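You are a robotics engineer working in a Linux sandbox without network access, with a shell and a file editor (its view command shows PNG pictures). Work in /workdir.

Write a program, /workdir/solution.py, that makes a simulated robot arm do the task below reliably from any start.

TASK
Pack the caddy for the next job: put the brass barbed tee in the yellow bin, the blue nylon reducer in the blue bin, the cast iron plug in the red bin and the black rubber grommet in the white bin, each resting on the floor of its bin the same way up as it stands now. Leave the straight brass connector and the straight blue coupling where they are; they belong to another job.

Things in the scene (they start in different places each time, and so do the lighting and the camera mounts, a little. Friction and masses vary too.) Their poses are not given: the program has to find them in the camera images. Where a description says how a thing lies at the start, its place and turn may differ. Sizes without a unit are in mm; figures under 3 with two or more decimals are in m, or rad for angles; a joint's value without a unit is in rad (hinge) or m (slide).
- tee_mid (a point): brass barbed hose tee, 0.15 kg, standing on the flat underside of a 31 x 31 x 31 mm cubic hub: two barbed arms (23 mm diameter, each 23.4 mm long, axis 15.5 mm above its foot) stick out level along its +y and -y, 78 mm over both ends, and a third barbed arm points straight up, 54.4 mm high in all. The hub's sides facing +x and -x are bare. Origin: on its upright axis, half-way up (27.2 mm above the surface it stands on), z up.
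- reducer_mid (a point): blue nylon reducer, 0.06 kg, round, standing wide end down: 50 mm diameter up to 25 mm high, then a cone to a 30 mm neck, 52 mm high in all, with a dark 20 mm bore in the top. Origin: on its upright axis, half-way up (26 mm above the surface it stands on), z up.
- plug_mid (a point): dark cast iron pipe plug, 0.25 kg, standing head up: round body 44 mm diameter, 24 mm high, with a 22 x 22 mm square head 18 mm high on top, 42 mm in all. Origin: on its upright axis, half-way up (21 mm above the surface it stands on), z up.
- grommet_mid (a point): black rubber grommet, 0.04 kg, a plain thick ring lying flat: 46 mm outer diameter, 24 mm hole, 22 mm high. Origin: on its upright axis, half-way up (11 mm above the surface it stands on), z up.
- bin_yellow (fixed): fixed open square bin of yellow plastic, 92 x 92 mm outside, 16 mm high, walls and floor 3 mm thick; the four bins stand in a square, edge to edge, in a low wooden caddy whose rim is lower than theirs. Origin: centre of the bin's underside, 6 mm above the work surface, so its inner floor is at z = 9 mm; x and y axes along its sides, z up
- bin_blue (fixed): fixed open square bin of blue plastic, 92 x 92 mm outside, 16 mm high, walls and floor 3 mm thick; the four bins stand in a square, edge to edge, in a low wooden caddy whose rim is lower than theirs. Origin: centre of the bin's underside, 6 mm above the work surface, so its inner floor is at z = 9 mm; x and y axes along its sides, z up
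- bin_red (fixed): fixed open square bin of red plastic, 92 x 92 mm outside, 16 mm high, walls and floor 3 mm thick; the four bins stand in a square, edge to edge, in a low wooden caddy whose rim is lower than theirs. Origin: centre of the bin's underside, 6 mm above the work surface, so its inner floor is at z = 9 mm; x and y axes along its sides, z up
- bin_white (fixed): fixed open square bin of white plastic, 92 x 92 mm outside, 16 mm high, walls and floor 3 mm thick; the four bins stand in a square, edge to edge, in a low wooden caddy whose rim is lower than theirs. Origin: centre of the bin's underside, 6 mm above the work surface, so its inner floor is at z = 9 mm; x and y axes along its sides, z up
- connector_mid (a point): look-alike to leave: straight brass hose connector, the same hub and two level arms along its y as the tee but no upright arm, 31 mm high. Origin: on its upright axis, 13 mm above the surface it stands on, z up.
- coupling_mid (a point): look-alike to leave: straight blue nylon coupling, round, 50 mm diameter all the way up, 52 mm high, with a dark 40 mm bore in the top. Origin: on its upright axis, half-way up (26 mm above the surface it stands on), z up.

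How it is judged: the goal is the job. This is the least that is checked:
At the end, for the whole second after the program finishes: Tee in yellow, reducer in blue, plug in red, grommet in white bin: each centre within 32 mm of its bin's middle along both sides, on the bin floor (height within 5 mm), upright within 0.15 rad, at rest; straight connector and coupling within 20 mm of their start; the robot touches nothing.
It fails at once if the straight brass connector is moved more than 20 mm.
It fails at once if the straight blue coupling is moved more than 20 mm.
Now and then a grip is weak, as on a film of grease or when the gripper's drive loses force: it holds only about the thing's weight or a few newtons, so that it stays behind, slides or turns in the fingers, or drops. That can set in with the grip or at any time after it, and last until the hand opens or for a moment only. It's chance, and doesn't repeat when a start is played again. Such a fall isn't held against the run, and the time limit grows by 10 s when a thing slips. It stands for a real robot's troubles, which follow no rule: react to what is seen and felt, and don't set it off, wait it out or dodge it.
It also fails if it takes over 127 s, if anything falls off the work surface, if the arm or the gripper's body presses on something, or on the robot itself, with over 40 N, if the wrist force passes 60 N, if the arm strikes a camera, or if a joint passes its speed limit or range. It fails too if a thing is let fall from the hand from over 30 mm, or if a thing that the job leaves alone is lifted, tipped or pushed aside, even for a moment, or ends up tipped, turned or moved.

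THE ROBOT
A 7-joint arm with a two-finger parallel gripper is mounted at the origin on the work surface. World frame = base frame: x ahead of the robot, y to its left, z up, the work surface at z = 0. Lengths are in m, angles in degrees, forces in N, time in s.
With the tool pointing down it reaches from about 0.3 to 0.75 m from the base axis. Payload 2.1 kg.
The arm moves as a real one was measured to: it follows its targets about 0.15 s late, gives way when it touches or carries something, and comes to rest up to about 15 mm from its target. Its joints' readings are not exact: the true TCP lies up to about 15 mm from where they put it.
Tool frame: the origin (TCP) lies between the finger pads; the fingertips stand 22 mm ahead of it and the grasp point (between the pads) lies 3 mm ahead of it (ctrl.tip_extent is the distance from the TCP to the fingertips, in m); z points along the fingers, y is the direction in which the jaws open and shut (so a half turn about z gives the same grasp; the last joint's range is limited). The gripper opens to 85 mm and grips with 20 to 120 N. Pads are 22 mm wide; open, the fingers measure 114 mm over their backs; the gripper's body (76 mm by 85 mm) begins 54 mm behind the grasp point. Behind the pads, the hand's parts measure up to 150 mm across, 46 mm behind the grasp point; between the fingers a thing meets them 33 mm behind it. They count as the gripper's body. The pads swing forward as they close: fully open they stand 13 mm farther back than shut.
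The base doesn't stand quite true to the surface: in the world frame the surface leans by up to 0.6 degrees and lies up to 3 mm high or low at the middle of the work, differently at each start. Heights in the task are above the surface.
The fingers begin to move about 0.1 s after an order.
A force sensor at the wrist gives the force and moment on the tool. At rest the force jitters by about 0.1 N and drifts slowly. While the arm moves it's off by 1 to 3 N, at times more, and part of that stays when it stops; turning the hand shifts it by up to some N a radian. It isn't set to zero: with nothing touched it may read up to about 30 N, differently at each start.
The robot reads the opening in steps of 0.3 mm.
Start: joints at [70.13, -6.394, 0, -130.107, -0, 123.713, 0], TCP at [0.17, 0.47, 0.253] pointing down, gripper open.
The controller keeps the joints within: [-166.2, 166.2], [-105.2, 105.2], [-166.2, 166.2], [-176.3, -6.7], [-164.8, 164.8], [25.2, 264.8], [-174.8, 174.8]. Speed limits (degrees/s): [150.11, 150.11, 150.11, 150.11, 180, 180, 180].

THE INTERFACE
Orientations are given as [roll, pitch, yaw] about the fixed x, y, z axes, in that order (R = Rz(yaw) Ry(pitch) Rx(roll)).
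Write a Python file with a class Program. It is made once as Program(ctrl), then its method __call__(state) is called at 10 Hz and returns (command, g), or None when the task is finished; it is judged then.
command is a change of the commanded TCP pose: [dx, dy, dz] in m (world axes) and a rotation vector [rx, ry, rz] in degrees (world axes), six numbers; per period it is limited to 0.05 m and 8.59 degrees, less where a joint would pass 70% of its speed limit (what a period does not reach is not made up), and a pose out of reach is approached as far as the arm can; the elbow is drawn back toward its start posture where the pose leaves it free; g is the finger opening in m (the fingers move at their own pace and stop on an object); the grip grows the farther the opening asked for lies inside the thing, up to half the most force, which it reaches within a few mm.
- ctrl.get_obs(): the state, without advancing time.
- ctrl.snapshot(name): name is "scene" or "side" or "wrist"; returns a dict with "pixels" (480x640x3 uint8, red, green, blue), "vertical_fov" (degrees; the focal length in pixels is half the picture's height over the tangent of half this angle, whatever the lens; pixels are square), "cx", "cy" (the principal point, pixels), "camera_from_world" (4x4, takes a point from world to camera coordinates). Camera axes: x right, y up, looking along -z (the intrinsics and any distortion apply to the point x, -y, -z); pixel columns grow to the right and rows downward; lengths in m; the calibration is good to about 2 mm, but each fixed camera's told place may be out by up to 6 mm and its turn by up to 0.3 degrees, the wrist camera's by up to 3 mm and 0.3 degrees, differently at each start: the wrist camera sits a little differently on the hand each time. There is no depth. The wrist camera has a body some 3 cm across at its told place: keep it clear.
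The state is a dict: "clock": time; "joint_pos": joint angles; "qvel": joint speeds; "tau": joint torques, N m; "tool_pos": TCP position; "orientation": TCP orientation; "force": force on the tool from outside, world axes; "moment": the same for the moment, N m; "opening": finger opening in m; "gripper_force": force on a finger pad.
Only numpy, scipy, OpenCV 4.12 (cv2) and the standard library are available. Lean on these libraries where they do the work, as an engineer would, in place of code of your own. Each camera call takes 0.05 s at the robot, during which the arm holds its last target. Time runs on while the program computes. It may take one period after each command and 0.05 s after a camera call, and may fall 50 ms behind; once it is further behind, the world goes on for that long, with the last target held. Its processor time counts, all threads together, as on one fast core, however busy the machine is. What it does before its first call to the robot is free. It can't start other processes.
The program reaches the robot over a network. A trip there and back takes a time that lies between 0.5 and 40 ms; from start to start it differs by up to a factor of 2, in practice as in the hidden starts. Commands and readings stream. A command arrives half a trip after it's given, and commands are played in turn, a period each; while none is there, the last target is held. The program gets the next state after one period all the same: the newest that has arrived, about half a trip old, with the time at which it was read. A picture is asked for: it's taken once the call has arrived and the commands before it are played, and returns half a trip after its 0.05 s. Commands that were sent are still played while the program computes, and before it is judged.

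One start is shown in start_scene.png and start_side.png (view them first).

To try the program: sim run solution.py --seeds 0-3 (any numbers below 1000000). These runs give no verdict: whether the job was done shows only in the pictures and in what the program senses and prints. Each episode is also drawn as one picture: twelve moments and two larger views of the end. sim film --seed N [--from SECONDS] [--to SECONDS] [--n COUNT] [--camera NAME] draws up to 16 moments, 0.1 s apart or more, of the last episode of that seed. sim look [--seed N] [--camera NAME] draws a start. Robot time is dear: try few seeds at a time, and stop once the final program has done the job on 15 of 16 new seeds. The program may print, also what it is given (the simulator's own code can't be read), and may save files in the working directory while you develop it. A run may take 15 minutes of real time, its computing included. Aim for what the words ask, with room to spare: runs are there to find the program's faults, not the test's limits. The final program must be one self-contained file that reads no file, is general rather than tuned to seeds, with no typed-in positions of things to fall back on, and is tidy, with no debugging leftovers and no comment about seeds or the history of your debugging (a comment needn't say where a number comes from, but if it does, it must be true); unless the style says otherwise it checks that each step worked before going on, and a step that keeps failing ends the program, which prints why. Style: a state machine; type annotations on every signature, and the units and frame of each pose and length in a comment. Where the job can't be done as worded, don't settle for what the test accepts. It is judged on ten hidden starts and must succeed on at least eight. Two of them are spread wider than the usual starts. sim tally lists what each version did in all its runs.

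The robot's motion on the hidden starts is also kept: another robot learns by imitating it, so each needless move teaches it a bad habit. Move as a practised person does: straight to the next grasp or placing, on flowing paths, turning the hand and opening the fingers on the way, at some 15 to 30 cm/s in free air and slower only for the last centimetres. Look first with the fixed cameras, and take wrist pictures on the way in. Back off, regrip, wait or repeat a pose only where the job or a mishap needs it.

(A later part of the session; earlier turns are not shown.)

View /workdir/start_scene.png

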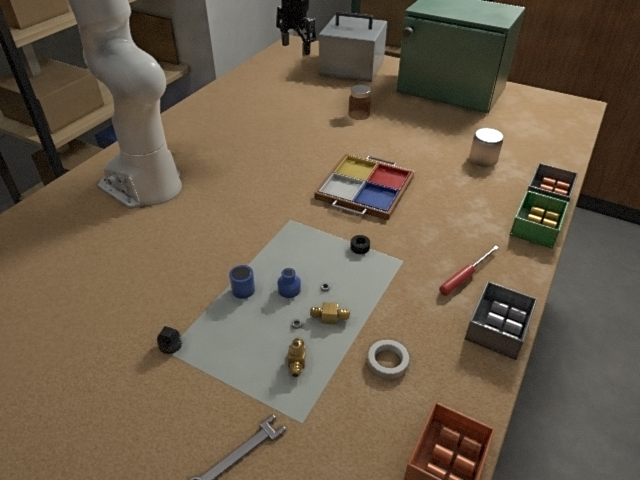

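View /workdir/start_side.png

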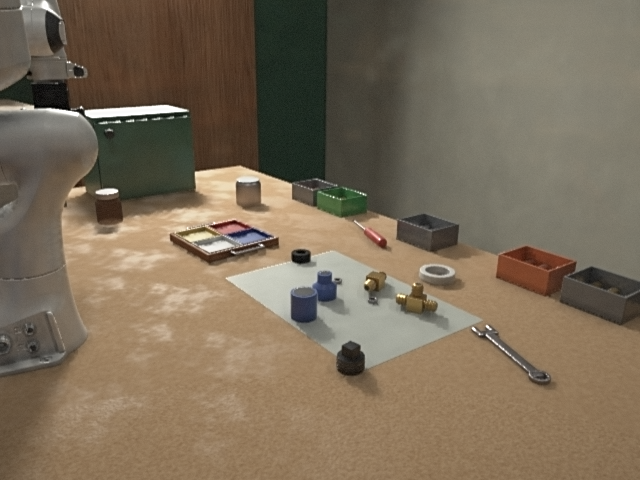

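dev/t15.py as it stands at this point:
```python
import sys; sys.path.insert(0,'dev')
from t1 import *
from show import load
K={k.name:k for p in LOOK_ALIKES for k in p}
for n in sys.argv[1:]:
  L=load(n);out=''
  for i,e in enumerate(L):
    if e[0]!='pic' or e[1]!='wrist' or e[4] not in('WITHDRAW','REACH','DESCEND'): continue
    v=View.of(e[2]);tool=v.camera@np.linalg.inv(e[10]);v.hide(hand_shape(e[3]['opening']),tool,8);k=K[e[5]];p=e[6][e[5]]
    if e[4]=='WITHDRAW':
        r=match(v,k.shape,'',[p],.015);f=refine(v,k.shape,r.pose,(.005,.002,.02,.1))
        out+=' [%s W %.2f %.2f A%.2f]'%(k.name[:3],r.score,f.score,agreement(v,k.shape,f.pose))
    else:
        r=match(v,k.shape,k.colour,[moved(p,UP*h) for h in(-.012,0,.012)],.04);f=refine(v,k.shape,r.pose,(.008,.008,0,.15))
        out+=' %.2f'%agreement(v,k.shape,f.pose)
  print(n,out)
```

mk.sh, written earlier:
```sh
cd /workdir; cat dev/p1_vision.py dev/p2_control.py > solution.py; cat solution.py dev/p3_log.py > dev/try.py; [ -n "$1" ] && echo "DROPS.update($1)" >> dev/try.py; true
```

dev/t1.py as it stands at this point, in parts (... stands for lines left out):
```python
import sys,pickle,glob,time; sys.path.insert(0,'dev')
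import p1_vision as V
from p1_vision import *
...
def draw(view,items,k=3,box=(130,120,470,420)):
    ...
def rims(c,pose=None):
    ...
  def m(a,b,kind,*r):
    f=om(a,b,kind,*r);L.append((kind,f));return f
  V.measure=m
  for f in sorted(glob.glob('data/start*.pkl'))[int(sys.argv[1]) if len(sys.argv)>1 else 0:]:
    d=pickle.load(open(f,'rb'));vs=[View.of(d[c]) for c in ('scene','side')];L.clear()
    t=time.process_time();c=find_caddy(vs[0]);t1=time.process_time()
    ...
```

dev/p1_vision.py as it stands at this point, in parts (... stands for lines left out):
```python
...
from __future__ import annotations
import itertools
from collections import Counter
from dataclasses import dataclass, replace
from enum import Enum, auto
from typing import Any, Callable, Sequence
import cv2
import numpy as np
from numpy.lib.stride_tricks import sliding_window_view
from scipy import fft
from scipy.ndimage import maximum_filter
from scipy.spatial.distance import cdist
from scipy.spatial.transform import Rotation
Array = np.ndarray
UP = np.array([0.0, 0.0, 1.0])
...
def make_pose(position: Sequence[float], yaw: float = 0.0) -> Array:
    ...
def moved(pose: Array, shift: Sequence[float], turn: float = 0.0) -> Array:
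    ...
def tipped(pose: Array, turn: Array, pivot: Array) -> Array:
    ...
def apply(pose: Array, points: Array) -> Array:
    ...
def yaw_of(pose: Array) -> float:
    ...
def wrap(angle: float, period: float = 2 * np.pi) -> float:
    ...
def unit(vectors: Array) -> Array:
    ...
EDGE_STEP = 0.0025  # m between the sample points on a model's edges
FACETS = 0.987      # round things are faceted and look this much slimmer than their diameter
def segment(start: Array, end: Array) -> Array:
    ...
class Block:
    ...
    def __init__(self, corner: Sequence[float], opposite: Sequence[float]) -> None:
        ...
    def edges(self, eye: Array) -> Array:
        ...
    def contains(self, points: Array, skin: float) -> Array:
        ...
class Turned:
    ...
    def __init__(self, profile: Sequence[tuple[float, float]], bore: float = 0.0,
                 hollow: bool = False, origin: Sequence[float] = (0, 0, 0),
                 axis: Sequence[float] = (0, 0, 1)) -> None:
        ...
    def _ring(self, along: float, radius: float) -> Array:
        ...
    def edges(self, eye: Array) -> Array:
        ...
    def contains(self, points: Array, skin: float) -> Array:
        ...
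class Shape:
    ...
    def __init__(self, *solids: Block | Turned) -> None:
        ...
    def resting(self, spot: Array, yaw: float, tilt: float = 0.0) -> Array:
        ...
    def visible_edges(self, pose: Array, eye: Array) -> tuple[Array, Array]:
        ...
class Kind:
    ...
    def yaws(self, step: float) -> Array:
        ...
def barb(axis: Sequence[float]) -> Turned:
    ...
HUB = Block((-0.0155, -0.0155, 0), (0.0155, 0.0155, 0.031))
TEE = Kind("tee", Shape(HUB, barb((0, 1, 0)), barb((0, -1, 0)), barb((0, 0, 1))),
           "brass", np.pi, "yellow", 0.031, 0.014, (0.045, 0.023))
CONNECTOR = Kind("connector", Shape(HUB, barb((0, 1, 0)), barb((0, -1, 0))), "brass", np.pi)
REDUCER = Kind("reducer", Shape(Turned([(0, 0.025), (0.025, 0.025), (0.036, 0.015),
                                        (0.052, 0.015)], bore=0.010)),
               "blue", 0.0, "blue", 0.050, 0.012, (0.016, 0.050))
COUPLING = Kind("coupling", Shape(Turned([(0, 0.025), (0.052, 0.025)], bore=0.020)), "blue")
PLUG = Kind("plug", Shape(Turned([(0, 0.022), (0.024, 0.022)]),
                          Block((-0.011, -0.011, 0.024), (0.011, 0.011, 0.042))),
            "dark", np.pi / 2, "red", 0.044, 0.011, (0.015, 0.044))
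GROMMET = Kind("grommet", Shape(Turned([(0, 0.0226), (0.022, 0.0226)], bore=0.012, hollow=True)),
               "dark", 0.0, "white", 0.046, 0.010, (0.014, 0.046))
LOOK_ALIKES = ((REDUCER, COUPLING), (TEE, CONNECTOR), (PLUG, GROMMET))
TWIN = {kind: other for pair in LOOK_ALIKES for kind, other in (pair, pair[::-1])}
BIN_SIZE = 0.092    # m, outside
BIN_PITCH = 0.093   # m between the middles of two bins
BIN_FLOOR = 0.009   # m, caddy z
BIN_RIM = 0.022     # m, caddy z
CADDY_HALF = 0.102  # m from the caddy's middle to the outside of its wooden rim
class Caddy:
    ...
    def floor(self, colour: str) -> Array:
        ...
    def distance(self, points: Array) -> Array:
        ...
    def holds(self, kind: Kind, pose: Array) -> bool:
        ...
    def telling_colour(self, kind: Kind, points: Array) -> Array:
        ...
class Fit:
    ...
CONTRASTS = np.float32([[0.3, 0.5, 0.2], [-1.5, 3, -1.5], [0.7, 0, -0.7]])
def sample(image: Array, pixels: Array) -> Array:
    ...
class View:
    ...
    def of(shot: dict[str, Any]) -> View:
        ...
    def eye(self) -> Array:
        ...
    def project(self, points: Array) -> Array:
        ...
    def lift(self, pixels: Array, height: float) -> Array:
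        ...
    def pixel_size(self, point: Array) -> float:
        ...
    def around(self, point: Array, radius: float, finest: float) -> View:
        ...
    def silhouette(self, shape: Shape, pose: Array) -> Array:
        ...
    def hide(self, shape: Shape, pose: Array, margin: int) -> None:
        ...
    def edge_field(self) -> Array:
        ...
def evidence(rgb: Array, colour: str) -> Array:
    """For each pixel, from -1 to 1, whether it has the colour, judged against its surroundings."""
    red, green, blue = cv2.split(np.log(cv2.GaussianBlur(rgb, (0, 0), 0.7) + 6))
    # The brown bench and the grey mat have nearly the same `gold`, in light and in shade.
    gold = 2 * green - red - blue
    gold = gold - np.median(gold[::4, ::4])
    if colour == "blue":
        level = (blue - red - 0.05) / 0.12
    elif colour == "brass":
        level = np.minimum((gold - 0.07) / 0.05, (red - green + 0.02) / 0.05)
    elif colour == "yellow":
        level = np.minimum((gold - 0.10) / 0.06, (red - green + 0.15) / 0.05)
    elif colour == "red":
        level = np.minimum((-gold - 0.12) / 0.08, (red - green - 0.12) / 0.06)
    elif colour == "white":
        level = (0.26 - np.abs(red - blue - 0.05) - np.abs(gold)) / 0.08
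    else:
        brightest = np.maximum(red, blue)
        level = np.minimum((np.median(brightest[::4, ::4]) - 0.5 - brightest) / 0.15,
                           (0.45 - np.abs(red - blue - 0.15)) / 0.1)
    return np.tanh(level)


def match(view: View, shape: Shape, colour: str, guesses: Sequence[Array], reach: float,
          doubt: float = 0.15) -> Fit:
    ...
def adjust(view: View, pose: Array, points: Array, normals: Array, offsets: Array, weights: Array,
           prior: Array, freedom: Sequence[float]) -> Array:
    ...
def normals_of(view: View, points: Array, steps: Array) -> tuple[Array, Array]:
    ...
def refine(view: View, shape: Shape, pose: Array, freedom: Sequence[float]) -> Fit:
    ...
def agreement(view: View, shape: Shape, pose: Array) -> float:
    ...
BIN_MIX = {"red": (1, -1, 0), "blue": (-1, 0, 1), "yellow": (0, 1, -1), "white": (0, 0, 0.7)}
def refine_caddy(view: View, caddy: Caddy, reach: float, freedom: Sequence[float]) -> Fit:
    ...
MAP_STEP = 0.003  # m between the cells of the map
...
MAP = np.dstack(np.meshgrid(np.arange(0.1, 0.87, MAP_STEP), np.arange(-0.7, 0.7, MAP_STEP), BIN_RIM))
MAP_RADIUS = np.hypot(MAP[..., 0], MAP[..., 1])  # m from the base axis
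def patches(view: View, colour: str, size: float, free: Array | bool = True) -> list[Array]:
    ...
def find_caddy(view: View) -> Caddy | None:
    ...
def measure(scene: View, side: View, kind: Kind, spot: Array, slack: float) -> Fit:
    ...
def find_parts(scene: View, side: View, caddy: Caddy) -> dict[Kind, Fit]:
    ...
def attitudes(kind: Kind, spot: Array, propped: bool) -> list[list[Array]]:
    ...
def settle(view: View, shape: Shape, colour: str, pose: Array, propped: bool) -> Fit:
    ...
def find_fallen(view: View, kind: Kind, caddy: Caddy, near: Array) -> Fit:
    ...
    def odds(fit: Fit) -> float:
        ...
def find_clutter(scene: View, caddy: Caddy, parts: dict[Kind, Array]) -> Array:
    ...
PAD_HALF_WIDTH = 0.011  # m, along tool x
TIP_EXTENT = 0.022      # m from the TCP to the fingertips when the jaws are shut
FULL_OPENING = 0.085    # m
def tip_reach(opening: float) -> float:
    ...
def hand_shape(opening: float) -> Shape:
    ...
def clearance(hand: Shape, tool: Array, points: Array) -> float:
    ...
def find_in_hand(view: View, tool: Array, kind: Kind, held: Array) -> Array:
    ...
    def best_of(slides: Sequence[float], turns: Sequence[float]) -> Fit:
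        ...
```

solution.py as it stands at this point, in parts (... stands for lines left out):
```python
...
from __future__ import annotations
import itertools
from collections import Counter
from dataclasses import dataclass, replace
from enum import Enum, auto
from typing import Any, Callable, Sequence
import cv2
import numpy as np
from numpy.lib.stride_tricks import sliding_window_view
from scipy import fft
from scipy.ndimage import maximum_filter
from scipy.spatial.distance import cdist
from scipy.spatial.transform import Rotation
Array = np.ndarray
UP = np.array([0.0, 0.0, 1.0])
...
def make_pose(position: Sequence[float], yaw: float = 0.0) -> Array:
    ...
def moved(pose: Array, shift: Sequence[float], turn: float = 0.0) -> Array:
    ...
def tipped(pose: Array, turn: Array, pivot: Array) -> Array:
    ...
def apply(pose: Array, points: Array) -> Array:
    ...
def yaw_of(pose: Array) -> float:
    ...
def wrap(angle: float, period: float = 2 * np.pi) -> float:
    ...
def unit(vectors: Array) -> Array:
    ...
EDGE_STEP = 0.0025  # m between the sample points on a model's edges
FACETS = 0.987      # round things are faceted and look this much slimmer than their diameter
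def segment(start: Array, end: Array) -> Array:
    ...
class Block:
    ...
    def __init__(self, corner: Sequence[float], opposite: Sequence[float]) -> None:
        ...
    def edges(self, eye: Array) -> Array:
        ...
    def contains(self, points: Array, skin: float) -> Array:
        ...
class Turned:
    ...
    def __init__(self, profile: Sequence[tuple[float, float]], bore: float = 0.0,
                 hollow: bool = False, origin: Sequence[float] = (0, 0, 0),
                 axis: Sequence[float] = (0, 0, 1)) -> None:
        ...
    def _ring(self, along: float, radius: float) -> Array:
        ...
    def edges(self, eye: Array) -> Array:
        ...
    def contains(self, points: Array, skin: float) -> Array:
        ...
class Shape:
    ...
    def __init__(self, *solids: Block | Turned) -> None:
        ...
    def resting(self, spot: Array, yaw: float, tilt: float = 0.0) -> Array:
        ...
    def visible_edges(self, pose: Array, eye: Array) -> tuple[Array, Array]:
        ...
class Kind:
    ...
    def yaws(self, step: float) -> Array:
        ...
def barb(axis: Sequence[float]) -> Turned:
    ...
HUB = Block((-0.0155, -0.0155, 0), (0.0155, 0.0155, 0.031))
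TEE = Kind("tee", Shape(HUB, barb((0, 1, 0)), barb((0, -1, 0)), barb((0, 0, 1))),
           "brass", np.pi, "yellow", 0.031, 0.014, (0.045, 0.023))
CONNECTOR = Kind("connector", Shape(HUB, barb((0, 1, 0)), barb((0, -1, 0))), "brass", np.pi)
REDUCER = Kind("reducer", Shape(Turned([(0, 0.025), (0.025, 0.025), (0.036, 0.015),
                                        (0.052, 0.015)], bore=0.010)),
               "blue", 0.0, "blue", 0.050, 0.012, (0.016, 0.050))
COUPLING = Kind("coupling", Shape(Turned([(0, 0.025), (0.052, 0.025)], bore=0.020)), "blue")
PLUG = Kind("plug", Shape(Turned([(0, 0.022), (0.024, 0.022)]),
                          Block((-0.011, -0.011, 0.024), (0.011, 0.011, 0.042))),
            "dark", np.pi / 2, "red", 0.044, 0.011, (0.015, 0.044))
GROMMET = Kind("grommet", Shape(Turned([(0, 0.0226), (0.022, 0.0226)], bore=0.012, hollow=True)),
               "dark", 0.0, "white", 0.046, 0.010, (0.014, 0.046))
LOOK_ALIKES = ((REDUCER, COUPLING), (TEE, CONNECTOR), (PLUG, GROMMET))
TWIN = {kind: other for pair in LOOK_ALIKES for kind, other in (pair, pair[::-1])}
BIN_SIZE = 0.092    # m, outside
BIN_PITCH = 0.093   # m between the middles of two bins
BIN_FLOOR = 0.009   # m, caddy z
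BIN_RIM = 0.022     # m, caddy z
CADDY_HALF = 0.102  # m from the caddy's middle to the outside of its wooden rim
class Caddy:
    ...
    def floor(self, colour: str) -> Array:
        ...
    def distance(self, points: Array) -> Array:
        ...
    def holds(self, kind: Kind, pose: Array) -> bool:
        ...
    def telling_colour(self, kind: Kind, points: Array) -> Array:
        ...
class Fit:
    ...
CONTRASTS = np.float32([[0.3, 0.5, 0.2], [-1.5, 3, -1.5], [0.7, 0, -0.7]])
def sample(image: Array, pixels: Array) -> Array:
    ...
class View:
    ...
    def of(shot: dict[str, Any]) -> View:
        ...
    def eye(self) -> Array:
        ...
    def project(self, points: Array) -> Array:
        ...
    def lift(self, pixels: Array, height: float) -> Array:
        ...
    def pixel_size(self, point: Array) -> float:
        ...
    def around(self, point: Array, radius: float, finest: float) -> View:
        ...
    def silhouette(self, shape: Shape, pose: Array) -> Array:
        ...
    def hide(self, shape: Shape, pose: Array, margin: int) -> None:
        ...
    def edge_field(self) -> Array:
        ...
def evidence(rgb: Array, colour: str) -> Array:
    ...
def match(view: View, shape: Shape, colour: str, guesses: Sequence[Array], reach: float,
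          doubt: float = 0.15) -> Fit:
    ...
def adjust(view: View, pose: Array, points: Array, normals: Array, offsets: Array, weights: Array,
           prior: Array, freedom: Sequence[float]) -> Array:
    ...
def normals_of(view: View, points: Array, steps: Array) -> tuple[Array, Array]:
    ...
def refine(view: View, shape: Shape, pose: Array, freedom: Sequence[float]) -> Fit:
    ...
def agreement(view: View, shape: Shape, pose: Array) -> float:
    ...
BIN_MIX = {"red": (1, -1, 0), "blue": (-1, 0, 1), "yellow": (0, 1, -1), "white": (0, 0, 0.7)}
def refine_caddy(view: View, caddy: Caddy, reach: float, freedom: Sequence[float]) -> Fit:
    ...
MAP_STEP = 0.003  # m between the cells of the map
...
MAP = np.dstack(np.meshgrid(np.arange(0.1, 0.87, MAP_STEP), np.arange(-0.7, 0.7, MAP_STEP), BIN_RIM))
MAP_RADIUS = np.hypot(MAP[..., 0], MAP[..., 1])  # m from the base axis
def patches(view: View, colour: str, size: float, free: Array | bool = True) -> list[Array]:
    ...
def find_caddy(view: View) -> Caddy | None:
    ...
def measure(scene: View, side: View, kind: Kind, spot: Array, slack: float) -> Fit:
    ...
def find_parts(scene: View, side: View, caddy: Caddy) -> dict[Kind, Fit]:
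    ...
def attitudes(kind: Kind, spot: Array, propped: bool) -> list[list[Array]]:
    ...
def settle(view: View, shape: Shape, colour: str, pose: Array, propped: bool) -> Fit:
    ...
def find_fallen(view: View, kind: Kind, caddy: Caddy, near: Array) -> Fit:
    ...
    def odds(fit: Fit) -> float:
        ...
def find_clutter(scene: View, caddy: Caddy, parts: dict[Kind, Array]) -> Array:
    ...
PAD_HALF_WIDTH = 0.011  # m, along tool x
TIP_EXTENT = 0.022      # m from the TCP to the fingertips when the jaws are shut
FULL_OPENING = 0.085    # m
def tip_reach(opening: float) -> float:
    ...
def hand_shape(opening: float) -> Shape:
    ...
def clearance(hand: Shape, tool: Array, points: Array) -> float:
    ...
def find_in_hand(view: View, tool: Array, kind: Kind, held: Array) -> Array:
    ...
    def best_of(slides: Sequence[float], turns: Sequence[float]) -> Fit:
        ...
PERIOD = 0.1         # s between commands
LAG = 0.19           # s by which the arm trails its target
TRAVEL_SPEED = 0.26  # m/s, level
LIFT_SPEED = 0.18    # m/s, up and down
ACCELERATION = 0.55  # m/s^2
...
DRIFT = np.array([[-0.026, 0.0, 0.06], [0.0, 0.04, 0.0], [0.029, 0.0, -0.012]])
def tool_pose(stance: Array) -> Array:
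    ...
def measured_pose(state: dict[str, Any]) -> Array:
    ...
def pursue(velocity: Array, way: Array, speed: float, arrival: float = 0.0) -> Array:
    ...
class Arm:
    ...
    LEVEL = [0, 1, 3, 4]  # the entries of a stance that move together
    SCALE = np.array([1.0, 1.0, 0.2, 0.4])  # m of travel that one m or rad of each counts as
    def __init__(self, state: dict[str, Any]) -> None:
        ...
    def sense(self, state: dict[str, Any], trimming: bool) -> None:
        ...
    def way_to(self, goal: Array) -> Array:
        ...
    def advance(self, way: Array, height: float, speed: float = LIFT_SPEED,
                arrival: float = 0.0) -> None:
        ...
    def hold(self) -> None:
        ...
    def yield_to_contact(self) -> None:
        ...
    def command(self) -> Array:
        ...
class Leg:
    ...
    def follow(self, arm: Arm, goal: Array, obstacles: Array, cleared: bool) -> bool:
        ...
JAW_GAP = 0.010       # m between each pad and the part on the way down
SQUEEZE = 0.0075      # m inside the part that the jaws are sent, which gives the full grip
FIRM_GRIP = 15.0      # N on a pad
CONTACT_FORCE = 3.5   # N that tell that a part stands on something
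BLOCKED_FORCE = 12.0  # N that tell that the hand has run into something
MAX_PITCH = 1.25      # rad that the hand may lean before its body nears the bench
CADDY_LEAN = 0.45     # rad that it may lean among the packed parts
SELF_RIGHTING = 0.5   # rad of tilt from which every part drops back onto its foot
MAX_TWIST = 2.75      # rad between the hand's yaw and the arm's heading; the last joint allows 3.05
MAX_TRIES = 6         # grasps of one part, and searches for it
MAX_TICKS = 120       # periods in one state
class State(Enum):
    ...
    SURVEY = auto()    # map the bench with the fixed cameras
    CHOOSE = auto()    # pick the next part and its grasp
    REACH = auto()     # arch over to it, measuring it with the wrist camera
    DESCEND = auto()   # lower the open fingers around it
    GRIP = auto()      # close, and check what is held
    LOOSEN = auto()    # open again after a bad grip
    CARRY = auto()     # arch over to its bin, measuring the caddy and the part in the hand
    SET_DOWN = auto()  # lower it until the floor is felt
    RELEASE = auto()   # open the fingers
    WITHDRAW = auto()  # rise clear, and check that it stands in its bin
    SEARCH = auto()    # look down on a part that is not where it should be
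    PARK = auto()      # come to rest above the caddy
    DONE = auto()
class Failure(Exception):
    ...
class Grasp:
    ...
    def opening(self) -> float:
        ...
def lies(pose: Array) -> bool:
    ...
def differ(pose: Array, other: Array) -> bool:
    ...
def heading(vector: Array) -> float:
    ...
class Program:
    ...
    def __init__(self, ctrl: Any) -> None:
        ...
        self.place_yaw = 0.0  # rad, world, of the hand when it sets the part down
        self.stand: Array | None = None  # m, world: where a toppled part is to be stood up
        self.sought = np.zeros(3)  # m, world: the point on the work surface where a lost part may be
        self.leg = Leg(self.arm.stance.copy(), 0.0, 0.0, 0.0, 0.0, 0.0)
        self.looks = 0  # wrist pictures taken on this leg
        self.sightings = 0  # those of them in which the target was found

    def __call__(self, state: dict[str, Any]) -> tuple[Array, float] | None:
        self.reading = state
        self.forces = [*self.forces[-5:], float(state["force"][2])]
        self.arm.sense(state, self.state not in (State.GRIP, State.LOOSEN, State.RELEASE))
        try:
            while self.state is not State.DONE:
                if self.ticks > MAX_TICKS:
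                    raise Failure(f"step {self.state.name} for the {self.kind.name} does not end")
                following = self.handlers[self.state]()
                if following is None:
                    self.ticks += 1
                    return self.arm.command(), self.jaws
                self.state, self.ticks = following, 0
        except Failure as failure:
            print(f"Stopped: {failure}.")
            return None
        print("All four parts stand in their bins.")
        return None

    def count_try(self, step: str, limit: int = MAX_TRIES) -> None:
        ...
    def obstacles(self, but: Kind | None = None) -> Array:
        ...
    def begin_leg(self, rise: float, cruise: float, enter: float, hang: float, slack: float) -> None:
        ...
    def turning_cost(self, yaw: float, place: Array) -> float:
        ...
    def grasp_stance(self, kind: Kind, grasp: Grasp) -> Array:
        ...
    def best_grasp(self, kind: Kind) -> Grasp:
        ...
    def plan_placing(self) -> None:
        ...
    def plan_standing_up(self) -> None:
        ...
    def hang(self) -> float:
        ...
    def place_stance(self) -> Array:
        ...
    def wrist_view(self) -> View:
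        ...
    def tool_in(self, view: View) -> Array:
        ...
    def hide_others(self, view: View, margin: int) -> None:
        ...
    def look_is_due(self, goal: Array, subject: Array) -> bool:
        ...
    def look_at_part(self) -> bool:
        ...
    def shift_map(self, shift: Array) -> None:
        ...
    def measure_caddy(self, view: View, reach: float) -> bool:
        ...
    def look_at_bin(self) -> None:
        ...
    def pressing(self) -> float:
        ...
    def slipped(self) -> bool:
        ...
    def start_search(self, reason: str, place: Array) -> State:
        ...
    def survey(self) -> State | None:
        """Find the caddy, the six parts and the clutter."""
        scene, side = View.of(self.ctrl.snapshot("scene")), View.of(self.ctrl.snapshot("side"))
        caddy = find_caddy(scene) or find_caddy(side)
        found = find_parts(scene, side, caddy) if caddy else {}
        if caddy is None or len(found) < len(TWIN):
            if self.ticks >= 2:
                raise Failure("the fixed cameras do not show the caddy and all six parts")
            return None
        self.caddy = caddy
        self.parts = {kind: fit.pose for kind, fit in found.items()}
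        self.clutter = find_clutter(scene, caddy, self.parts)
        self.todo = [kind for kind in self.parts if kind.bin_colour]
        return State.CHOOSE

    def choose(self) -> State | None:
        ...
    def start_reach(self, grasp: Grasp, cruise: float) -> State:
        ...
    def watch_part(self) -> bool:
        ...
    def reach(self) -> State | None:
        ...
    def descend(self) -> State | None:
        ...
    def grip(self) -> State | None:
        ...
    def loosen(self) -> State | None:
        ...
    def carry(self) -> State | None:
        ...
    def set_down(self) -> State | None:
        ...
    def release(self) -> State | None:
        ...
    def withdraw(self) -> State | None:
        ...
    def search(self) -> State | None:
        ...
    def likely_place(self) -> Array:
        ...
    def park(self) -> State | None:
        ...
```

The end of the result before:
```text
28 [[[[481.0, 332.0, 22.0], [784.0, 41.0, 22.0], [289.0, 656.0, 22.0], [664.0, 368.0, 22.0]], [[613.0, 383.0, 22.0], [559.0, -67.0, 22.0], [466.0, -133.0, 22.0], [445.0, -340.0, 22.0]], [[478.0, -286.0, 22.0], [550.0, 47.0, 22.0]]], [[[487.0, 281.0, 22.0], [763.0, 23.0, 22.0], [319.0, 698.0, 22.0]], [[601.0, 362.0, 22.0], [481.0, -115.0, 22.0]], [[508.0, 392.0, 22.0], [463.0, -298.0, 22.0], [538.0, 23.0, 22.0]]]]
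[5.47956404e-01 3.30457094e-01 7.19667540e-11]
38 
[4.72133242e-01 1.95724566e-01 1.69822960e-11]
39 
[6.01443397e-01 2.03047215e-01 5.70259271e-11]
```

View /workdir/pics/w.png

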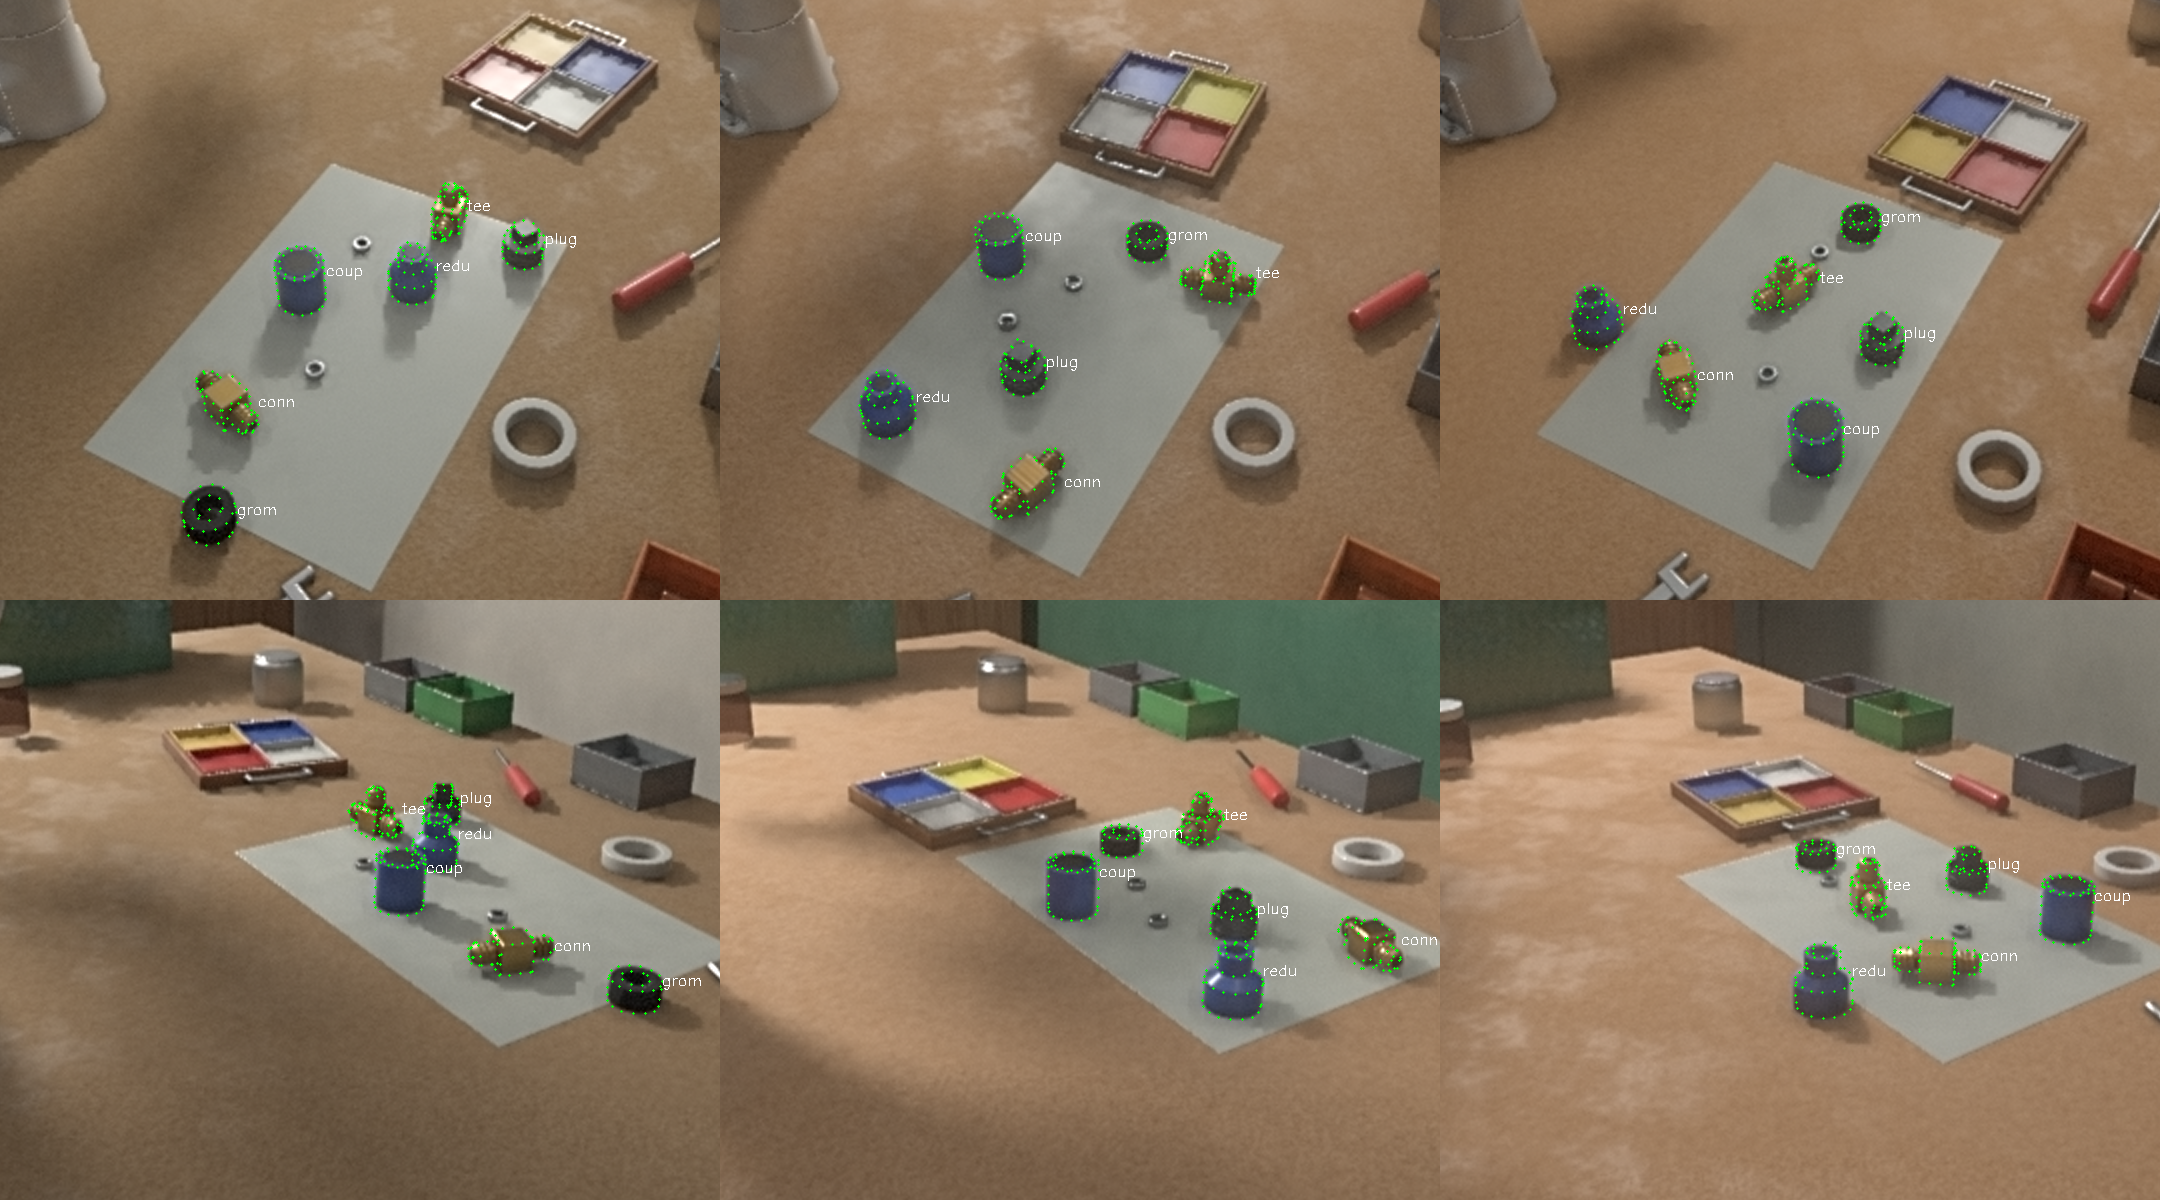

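```bash
cd /workdir && cat > dev/t18.py <<'E'
import sys; sys.path.insert(0,'dev')
from t1 import *
import os
cache=pickle.load(open('data/cache.pk','rb'))
K={k.name:k for p in LOOK_ALIKES for k in p};ims=[]
for f in sorted(glob.glob('data/start*.pkl')):
    d=pickle.load(open(f,'rb'));vs=[View.of(d[c]) for c in ('scene','side')];v=vs[0]
    if f not in cache:
        c=find_caddy(vs[0]) or find_caddy(vs[1]);cache[f]={k.name:x.pose for k,x in find_parts(*vs,c).items()}
    p={K[k]:x for k,x in cache[f].items()};o=f[-7:-4]
    for k,x in p.items():
        amount=sample((evidence(v.rgb,k.colour)+1)/2,v.project(MAP));mass=cv2.GaussianBlur(amount,(0,0),.04/3/MAP_STEP)
        o+=' %s %.2f'%(k.name[:3],mass[np.linalg.norm(MAP[...,:2]-x[:2,3],axis=-1)<.025].max())
    r,g,b=cv2.split(np.log(cv2.GaussianBlur(v.rgb,(0,0),.7)+6));gold=2*g-r-b;gold-=np.median(gold[::4,::4]);sat=r-b
    m=(v.silhouette(TEE.shape,p[TEE])|v.silhouette(CONNECTOR.shape,p[CONNECTOR]))>0
    px=v.project(np.array([[x,y,0] for x in np.arange(.25,.36,.01) for y in np.arange(-.4,.3,.02)]))[:,None]
    print(o,'| gold',np.percentile(gold[m],(25,50,75)).round(2),'sat',np.percentile(sat[m],(25,50,75)).round(2),'| bench gold',np.percentile(sample(gold,px),(50,95)).round(2),'sat',np.percentile(sample(sat,px),(50,95)).round(2),'med %.2f'%np.median(sat))
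pickle.dump(cache,open('data/cache.pk','wb'))
E
export OMP_NUM_THREADS=1 OPENBLAS_NUM_THREADS=1; python dev/t18.py
```

```text
000 red 0.92 cou 0.87 tee 0.85 con 0.87 plu 0.42 gro 0.49 | gold [0.1  0.14 0.18] sat [0.33 0.45 0.52] | bench gold [0.   0.01] sat [0.43 0.47] med 0.40
001 red 0.96 cou 0.89 tee 0.85 con 0.75 plu 0.83 gro 0.86 | gold [0.09 0.15 0.19] sat [0.55 0.7  0.78] | bench gold [0.   0.01] sat [0.54 0.56] med 0.53
002 red 0.90 cou 0.85 tee 0.95 con 0.85 plu 0.83 gro 0.78 | gold [0.13 0.2  0.28] sat [0.5  0.65 0.84] | bench gold [-0.    0.01] sat [0.51 0.53] med 0.48
003 red 0.91 cou 0.92 tee 0.87 con 0.79 plu 0.84 gro 0.84 | gold [0.11 0.17 0.22] sat [0.55 0.69 0.91] | bench gold [0.   0.01] sat [0.53 0.55] med 0.49
004 red 0.93 cou 0.88 tee 0.85 con 0.75 plu 0.78 gro 0.74 | gold [0.07 0.12 0.16] sat [0.35 0.49 0.57] | bench gold [-0.    0.01] sat [0.49 0.52] med 0.48
005 red 0.95 cou 0.92 tee 0.90 con 0.85 plu 0.85 gro 0.84 | gold [0.12 0.21 0.28] sat [0.46 0.66 0.79] | bench gold [0.   0.01] sat [0.52 0.54] med 0.50
006 red 0.86 cou 0.87 tee 0.74 con 0.80 plu 0.67 gro 0.69 | gold [0.08 0.12 0.16] sat [0.41 0.56 0.67] | bench gold [0.01 0.03] sat [0.47 0.54] med 0.46
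007 red 0.94 cou 0.87 tee 0.91 con 0.87 plu 0.79 gro 0.79 | gold [0.12 0.18 0.22] sat [0.39 0.53 0.62] | bench gold [0.   0.01] sat [0.47 0.5 ] med 0.43
008 red 0.92 cou 0.88 tee 0.76 con 0.66 plu 0.71 gro 0.82 | gold [0.05 0.1  0.14] sat [0.31 0.45 0.55] | bench gold [0.   0.02] sat [0.46 0.49] med 0.43
009 red 0.94 cou 0.93 tee 0.92 con 0.77 plu 0.85 gro 0.82 | gold [0.11 0.19 0.26] sat [0.41 0.59 0.71] | bench gold [0.   0.01] sat [0.52 0.54] med 0.50
010 red 0.92 cou 0.88 tee 0.72 con 0.66 plu 0.75 gro 0.80 | gold [0.05 0.1  0.13] sat [0.39 0.53 0.61] | bench gold [0.01 0.02] sat [0.49 0.51] med 0.47
011 red 0.95 cou 0.90 tee 0.89 con 0.91 plu 0.77 gro 0.83 | gold [0.13 0.22 0.29] sat [0.56 0.74 0.93] | bench gold [0.   0.01] sat [0.5  0.52] med 0.49
012 red 0.94 cou 0.76 tee 0.91 con 0.94 plu 0.83 gro 0.85 | gold [0.12 0.18 0.24] sat [0.48 0.61 0.7 ] | bench gold [-0.  0.] sat [0.53 0.55] med 0.51
013 red 0.92 cou 0.87 tee 0.61 con 0.77 plu 0.78 gro 0.75 | gold [0.05 0.08 0.12] sat [0.41 0.54 0.63] | bench gold [0.01 0.01] sat [0.53 0.55] med 0.50
014 red 0.93 cou 0.92 tee 0.84 con 0.86 plu 0.83 gro 0.83 | gold [0.11 0.18 0.23] sat [0.37 0.56 0.66] | bench gold [0.   0.01] sat [0.49 0.51] med 0.48
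015 red 0.93 cou 0.96 tee 0.86 con 0.85 plu 0.80 gro 0.82 | gold [0.11 0.18 0.22] sat [0.4  0.58 0.71] | bench gold [0.   0.01] sat [0.51 0.53] med 0.49
016 red 0.93 cou 0.91 tee 0.77 con 0.91 plu 0.77 gro 0.78 | gold [0.1  0.14 0.18] sat [0.38 0.53 0.62] | bench gold [0.   0.01] sat [0.51 0.53] med 0.49
017 red 0.92 cou 0.89 tee 0.81 con 0.85 plu 0.82 gro 0.84 | gold [0.13 0.21 0.29] sat [0.41 0.59 0.73] | bench gold [0.   0.01] sat [0.5  0.52] med 0.48
018 red 0.93 cou 0.87 tee 0.85 con 0.71 plu 0.60 gro 0.83 | gold [0.1  0.18 0.25] sat [0.34 0.51 0.68] | bench gold [0.   0.01] sat [0.52 0.55] med 0.47
019 red 0.90 cou 0.92 tee 0.77 con 0.79 plu 0.75 gro 0.79 | gold [0.08 0.15 0.21] sat [0.46 0.59 0.71] | bench gold [0.01 0.01] sat [0.46 0.48] med 0.45
020 red 0.94 cou 0.92 tee 0.90 con 0.92 plu 0.79 gro 0.84 | gold [0.13 0.19 0.25] sat [0.44 0.62 0.73] | bench gold [-0.  0.] sat [0.5  0.52] med 0.47
021 red 0.94 cou 0.88 tee 0.80 con 0.91 plu 0.72 gro 0.84 | gold [0.14 0.21 0.26] sat [0.61 0.73 0.88] | bench gold [0.   0.01] sat [0.52 0.55] med 0.49
022 red 0.92 cou 0.85 tee 0.53 con 0.74 plu 0.65 gro 0.82 | gold [0.04 0.1  0.16] sat [0.31 0.43 0.59] | bench gold [0.01 0.02] sat [0.49 0.52] med 0.47
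023 red 0.87 cou 0.87 tee 0.61 con 0.84 plu 0.65 gro 0.60 | gold [0.07 0.12 0.18] sat [0.35 0.49 0.61] | bench gold [0.   0.01] sat [0.47 0.53] med 0.46
024 red 0.94 cou 0.92 tee 0.88 con 0.89 plu 0.69 gro 0.82 | gold [0.11 0.19 0.25] sat [0.41 0.61 0.72] | bench gold [0.   0.01] sat [0.46 0.49] med 0.44
025 red 0.92 cou 0.93 tee 0.88 con 0.85 plu 0.81 gro 0.81 | gold [0.14 0.21 0.29] sat [0.43 0.61 0.72] | bench gold [0.   0.01] sat [0.53 0.54] med 0.50
026 red 0.94 cou 0.93 tee 0.81 con 0.94 plu 0.84 gro 0.84 | gold [0.12 0.2  0.26] sat [0.54 0.7  0.84] | bench gold [0.   0.01] sat [0.5  0.52] med 0.48
027 red 0.90 cou 0.94 tee 0.91 con 0.89 plu 0.78 gro 0.83 | gold [0.11 0.2  0.3 ] sat [0.5  0.65 0.93] | bench gold [0.   0.01] sat [0.48 0.51] med 0.45
028 red 0.91 cou 0.88 tee 0.64 con 0.77 plu 0.37 gro 0.81 | gold [0.05 0.11 0.16] sat [0.33 0.46 0.58] | bench gold [0.01 0.02] sat [0.46 0.51] med 0.43
029 red 0.91 cou 0.91 tee 0.78 con 0.93 plu 0.71 gro 0.78 | gold [0.11 0.19 0.25] sat [0.4  0.6  0.75] | bench gold [-0.    0.01] sat [0.53 0.56] med 0.50
030 red 0.94 cou 0.89 tee 0.95 con 0.93 plu 0.83 gro 0.84 | gold [0.15 0.25 0.31] sat [0.47 0.63 0.74] | bench gold [0.   0.01] sat [0.5  0.52] med 0.48
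031 red 0.94 cou 0.91 tee 0.60 con 0.77 plu 0.81 gro 0.77 | gold [0.06 0.1  0.13] sat [0.42 0.52 0.61] | bench gold [0.01 0.01] sat [0.48 0.51] med 0.45
032 red 0.90 cou 0.91 tee 0.83 con 0.74 plu 0.80 gro 0.84 | gold [0.08 0.15 0.22] sat [0.42 0.59 0.83] | bench gold [0.01 0.03] sat [0.48 0.52] med 0.46
033 red 0.87 cou 0.78 tee 0.82 con 0.78 plu 0.38 gro 0.57 | gold [0.08 0.12 0.16] sat [0.32 0.46 0.56] | bench gold [-0.    0.01] sat [0.46 0.5 ] med 0.44
034 red 0.92 cou 0.88 tee 0.60 con 0.65 plu 0.66 gro 0.82 | gold [0.04 0.07 0.11] sat [0.31 0.44 0.54] | bench gold [0.   0.02] sat [0.48 0.54] med 0.44
035 red 0.95 cou 0.92 tee 0.94 con 0.92 plu 0.82 gro 0.84 | gold [0.14 0.23 0.3 ] sat [0.4  0.63 0.75] | bench gold [0.   0.01] sat [0.52 0.54] med 0.50
036 red 0.89 cou 0.92 tee 0.71 con 0.87 plu 0.70 gro 0.83 | gold [0.1  0.18 0.24] sat [0.45 0.64 0.76] | bench gold [0.01 0.02] sat [0.52 0.54] med 0.49
037 red 0.93 cou 0.93 tee 0.74 con 0.90 plu 0.84 gro 0.84 | gold [0.1  0.17 0.25] sat [0.41 0.59 0.74] | bench gold [0.01 0.01] sat [0.52 0.54] med 0.49
038 red 0.93 cou 0.86 tee 0.56 con 0.74 plu 0.55 gro 0.59 | gold [0.05 0.08 0.11] sat [0.33 0.46 0.56] | bench gold [-0.01  0.01] sat [0.46 0.52] med 0.45
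039 red 0.79 cou 0.76 tee 0.72 con 0.67 plu 0.61 gro 0.74 | gold [0.06 0.09 0.12] sat [0.37 0.49 0.58] | bench gold [0.   0.01] sat [0.53 0.56] med 0.51
```

```bash
cd /workdir && export OMP_NUM_THREADS=1 OPENBLAS_NUM_THREADS=1; sed -i 's/c=find_caddy(vs\[0\]);t1/c=find_caddy(vs[0]) or find_caddy(vs[1]);t1/' dev/t1.py; python dev/t1.py > /tmp/a.txt & 
sleep 3; sed -i 's|np.minimum((gold - 0.07) / 0.05, (red - green + 0.02) / 0.05)|np.minimum((gold - 0.05) / 0.04, (red - green + 0.02) / 0.05)|' dev/p1_vision.py; python dev/t1.py > /tmp/b.txt; wait; paste <(cut -d'|' -f3 /tmp/a.txt) <(cut -d'|' -f3 /tmp/b.txt) | cat -n; python dev/t15.py 0 1 2 4 5 6 7
python - <<'E'
import sys; sys.path.insert(0,'dev')
from t1 import *
for f in sorted(glob.glob('data/start*.pkl')):
    d=pickle.load(open(f,'rb'));vs=[View.of(d[c]) for c in ('scene','side')]
    a,b=find_caddy(vs[0]),find_caddy(vs[1])
    if b is None: print(f,'side none');continue
    r=refine_caddy(vs[0],b,.025,(.02,0,0,.1));ref=a.floor('red') if a else b.floor('red')
    print(f[-7:-4],((b.floor('red')-ref)*1e3).round()[:2],((Caddy(r.pose,b.bins).floor('red')-ref)*1e3).round()[:2],'%.1f'%r.score,end=' | ')
E
```

```text
     1	 2.17 1.95 swap-margin 1.06 other 0.00 	 2.52 2.29 swap-margin 1.13 other 0.00 
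     2	 1.74 1.92 swap-margin 0.72 other 0.00 	 2.09 2.27 swap-margin 0.76 other 0.00 
     3	 2.05 1.92 swap-margin 0.81 other 0.00 	 2.24 2.18 swap-margin 0.84 other 0.00 
     4	 1.90 1.92 swap-margin 0.54 other 0.00 	 2.22 2.20 swap-margin 0.65 other 0.00 
     5	 1.40 1.60 swap-margin 0.64 other 0.00 	 1.79 1.95 swap-margin 0.68 other 0.00 
     6	 2.59 2.01 swap-margin 0.90 other 0.00 	 2.79 2.22 swap-margin 0.92 other 0.00 
     7	 1.97 1.62 swap-margin 0.79 other 0.00 	 2.32 1.88 swap-margin 0.82 other 0.00 
     8	 1.63 1.79 swap-margin 0.80 other 0.00 	 2.01 2.14 swap-margin 0.87 other 0.00 
     9	 1.06 0.39 swap-margin 0.31 other 0.00 	 1.56 0.62 swap-margin 0.36 other 0.00 
    10	 2.03 1.45 swap-margin 0.71 other 0.00 	 2.38 1.80 swap-margin 0.78 other 0.00 
    11	 0.69 0.62 swap-margin 0.41 other 0.00 	 1.25 1.01 swap-margin 0.48 other 0.00 
    12	 1.59 1.61 swap-margin 0.74 other 0.00 	 1.87 1.88 swap-margin 0.80 other 0.00 
    13	 1.78 1.70 swap-margin 1.06 other 0.00 	 2.03 1.95 swap-margin 0.98 other 0.00 
    14	 1.10 1.12 swap-margin 0.47 other 0.00 	 1.54 1.42 swap-margin 0.48 other 0.00 
    15	 2.32 2.31 swap-margin 0.84 other 0.00 	 2.55 2.53 swap-margin 0.86 other 0.00 
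    16	 2.34 2.06 swap-margin 0.87 other 0.00 	 2.60 2.31 swap-margin 0.88 other 0.00 
    17	 1.87 1.84 swap-margin 0.84 other 0.00 	 2.24 2.16 swap-margin 0.88 other 0.00 
    18	 2.66 1.77 swap-margin 0.85 other 0.00 	 2.86 1.99 swap-margin 0.87 other 0.00 
    19	 1.97 1.69 swap-margin 0.55 other 0.00 	 2.31 1.90 swap-margin 0.64 other 0.00 
    20	 1.68 2.15 swap-margin 0.85 other 0.00 	 1.99 2.42 swap-margin 0.89 other 0.00 
    21	 1.72 1.04 swap-margin 0.62 other 0.00 	 2.05 1.26 swap-margin 0.66 other 0.00 
    22	 1.94 2.11 swap-margin 0.69 other 0.00 	 2.27 2.34 swap-margin 0.76 other 0.00 
    23	 2.14 1.72 swap-margin 0.88 other 0.00 	 2.47 1.96 swap-margin 0.90 other 0.00 
    24	 1.49 1.70 swap-margin 0.85 other 0.00 	 1.99 2.08 swap-margin 0.89 other 0.00 
    25	 1.98 2.05 swap-margin 0.67 other 0.00 	 2.27 2.31 swap-margin 0.73 other 0.00 
    26	 1.66 2.00 swap-margin 0.78 other 0.00 	 2.03 2.23 swap-margin 0.85 other 0.00 
    27	 2.37 1.90 swap-margin 0.74 other 0.00 	 2.68 2.15 swap-margin 0.78 other 0.00 
    28	 1.54 2.10 swap-margin 0.68 other 0.00 	 1.73 2.33 swap-margin 0.72 other 0.00 
    29	 1.71 2.10 swap-margin 0.69 other 0.00 	 2.03 2.37 swap-margin 0.73 other 0.00 
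    30	 1.35 1.46 swap-margin 0.76 other 0.00 	 1.75 1.80 swap-margin 0.81 other 0.00 
    31	 2.13 2.08 swap-margin 0.85 other 0.00 	 2.32 2.28 swap-margin 0.87 other 0.00 
    32	 1.09 1.54 swap-margin 0.71 other 0.00 	 1.52 1.97 swap-margin 0.77 other 0.00 
    33	 2.02 1.78 swap-margin 0.83 other 0.00 	 2.36 2.12 swap-margin 0.89 other 0.00 
    34	 0.70 1.52 swap-margin 0.64 other 0.00 	 1.25 1.97 swap-margin 0.73 other 0.00 
    35	 0.64 1.12 swap-margin 0.56 other 0.00 	 1.21 1.60 swap-margin 0.60 other 0.00 
    36	 1.67 1.63 swap-margin 0.61 other 0.00 	 1.88 1.85 swap-margin 0.66 other 0.00 
    37	 1.19 1.92 swap-margin 0.73 other 0.00 	 1.60 2.21 swap-margin 0.79 other 0.00 
    38	 1.94 1.99 swap-margin 0.81 other 0.00 	 2.20 2.25 swap-margin 0.82 other 0.00 
    39	 0.25 1.00 swap-margin 0.63 other 0.00 	 0.83 1.48 swap-margin 0.96 other 0.00 
    40	 0.32 0.84 swap-margin 0.52 other 0.00 	 0.79 1.31 swap-margin 0.59 other 0.00 
0  0.69 0.77 [gro W 0.79 0.72 A0.74] 0.62 0.52 [plu W 0.90 0.63 A0.73] 0.48 0.52 [tee W 0.76 0.68 A0.48] 0.60 0.65 [red W 0.62 0.70 A0.51]
1  0.63 0.66 [red W 0.62 0.79 A0.50] 0.75 0.68 [plu W 0.80 0.80 A0.64] 0.68 0.73 [gro W 0.80 0.70 A0.70] 0.40 0.46 [tee W 0.70 0.70 A0.48]
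2  0.30 0.49 [tee W 0.60 0.61 A0.50] 0.64 0.65 [red W 0.77 0.67 A0.54] 0.73 0.76 [gro W 0.77 0.85 A0.77] 0.63 0.59 [plu W 0.82 0.67 A0.66]
4  0.49 0.46 [tee W 0.45 0.70 A0.42] 0.65 0.62 [red W 0.76 0.69 A0.52] 0.65 0.67 [gro W 0.69 0.78 A0.63] 0.55 0.54 [plu W 0.86 0.73 A0.69]
5  0.57 0.58 [plu W 0.79 0.74 A0.69] 0.69 0.64 [red W 0.82 0.79 A0.57] 0.48 0.49 [tee W 0.55 0.73 A0.49] 0.72 0.78 [gro W 0.90 0.83 A0.83]
6  0.63 0.67 [plu W 0.80 0.71 A0.65] 0.64 0.67 [red W 0.71 0.76 A0.50] 0.77 0.73 [gro W 0.89 0.87 A0.75] 0.42 0.46 [tee W 0.69 0.65 A0.50]
7  0.62 0.64 [red W 0.64 0.75 A0.47] 0.71 0.75 [gro W 0.82 0.80 A0.74] 0.49 0.50 [tee W 0.58 0.69 A0.47] 0.58 0.57 [plu W 0.93 0.79 A0.70]
000 [  6. -17.] [-0. -0.] 9.4 | 001 [-10. -19.] [-0. -0.] 15.6 | 002 [-12. -20.] [ 0. -0.] 14.9 | 003 [9. 3.] [-0.  0.] 12.4 | 004 [  4. -10.] [ 0. -0.] 13.1 | 005 [ 3. 12.] [0. 0.] 15.4 | 006 [8. 4.] [ 0. -0.] 13.6 | 007 [0. 1.] [-0.  0.] 12.1 | 008 [-18.  -9.] [ 0. -0.] 11.7 | 009 [ -7. -21.] [-0. -0.] 14.3 | 010 [4. 5.] [ 1. -0.] 11.7 | 011 [2. 9.] [0. 0.] 14.5 | 012 [-24.  10.] [-0.  0.] 14.2 | 013 [ -7. -25.] [-0.  0.] 14.3 | 014 [-5. -3.] [-0. -0.] 15.3 | 015 [-11. -15.] [-0. -0.] 14.1 | 016 [-3. 16.] [-0.  0.] 14.1 | 017 [-7. -2.] [-0.  0.] 13.3 | 018 [-3.  1.] [0. 0.] 13.2 | 019 [11.  2.] [ 0. -0.] 11.9 | 020 [-16. -11.] [ 0. -0.] 15.0 | 021 [-10. -27.] [-0. -0.] 12.5 | 022 [-11. -11.] [ 0. -0.] 9.9 | 023 [-3. -3.] [-0.  0.] 13.2 | 024 [-6. -7.] [-0.  0.] 13.7 | 025 [ 2. 14.] [ 0. -0.] 15.5 | 026 [-9. -7.] [-0.  0.] 15.0 | 027 [-7. -9.] [-0. -0.] 12.5 | 028 [0. 0.] [ 5. 17.] 8.0 | 029 [-17.  -7.] [-0. -0.] 13.7 | 030 [-15.  -6.] [0. 0.] 15.7 | 031 [ -6. -12.] [0. 0.] 13.7 | 032 [11. 11.] [-0.  0.] 14.0 | 033 [-12. -20.] [-0. -0.] 13.2 | 034 [ -0. -11.] [-0. -0.] 12.7 | 035 [-18. -17.] [-0. -0.] 13.7 | 036 [1. 5.] [0. 0.] 14.6 | 037 [ 5. 22.] [0. 0.] 14.3 | 038 [-22.  -2.] [-0.  0.] 14.4 | 039 [-11. -15.] [0. 0.] 12.5 |
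```

```bash
cd /workdir && python - <<'E'
def sub(s,a,b):
    assert s.count(a)==1,(s.count(a),a); return s.replace(a,b)
s=open('dev/p2_control.py').read()
s=sub(s,'''        caddy = find_caddy(scene) or find_caddy(side)
''','''        caddy = find_caddy(scene)
        if caddy is None and (caddy := find_caddy(side)):
            # Glare hides a bin's colour, but the steeper view still places the other rims better.
            caddy.pose = refine_caddy(scene, caddy, 0.025, (0.02, 0, 0, 0.1)).pose
''')
s=sub(s,'''    def __call__(self, state: dict[str, Any]) -> tuple[Array, float] | None:
''','''    def __call__(self, state: dict[str, Any]) -> tuple[Array, float] | None:
        """The next change of pose (m and degrees, world) and opening (m); None at the end."""
''')
open('dev/p2_control.py','w').write(s)
E
sh dev/mk.sh; sim run solution.py --seeds 100-103; sim tally | tail -2
```

```text
seed 100: ran (30.54 s, 0.3 s of it while the program computed)
  peaks (forces smoothed over 0.04 s; joint_speed as a share of its limit): {'wrist_N': 11.41, 'joint_speed': 0.36}
  printed:
    The grommet has shifted in the fingers.
    All four parts stand in their bins.
seed 101: ran (28.72 s, 0.6 s of it while the program computed)
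  peaks (forces smoothed over 0.04 s; joint_speed as a share of its limit): {'wrist_N': 14.11, 'joint_speed': 0.31}
  printed:
    All four parts stand in their bins.
seed 102: ran (33.09 s, 0.66 s of it while the program computed)
  peaks (forces smoothed over 0.04 s; joint_speed as a share of its limit): {'wrist_N': 13.63, 'joint_speed': 0.34}
  printed:
    All four parts stand in their bins.
seed 103: ran (33.84 s, 0.53 s of it while the program computed)
  peaks (forces smoothed over 0.04 s; joint_speed as a share of its limit): {'wrist_N': 17.41, 'joint_speed': 0.28}
  printed:
    All four parts stand in their bins.
seed 100 drawn, picture: /workdir/pics/film_60_100.png
seed 101 drawn, picture: /workdir/pics/film_60_101.png
seed 102 drawn, picture: /workdir/pics/film_60_102.png
seed 103 drawn, picture: /workdir/pics/film_60_103.png
4 run
version 8, dev/try.py: 3 runs, on seeds 11-13; peak wrist force 13 N, highest fall 50 mm, largest shift of a thing to be left alone 8 mm
version 9, solution.py as it stands: 4 runs, on seeds 100-103; peak wrist force 17 N, highest fall 0 mm, largest shift of a thing to be left alone 0 mm
```

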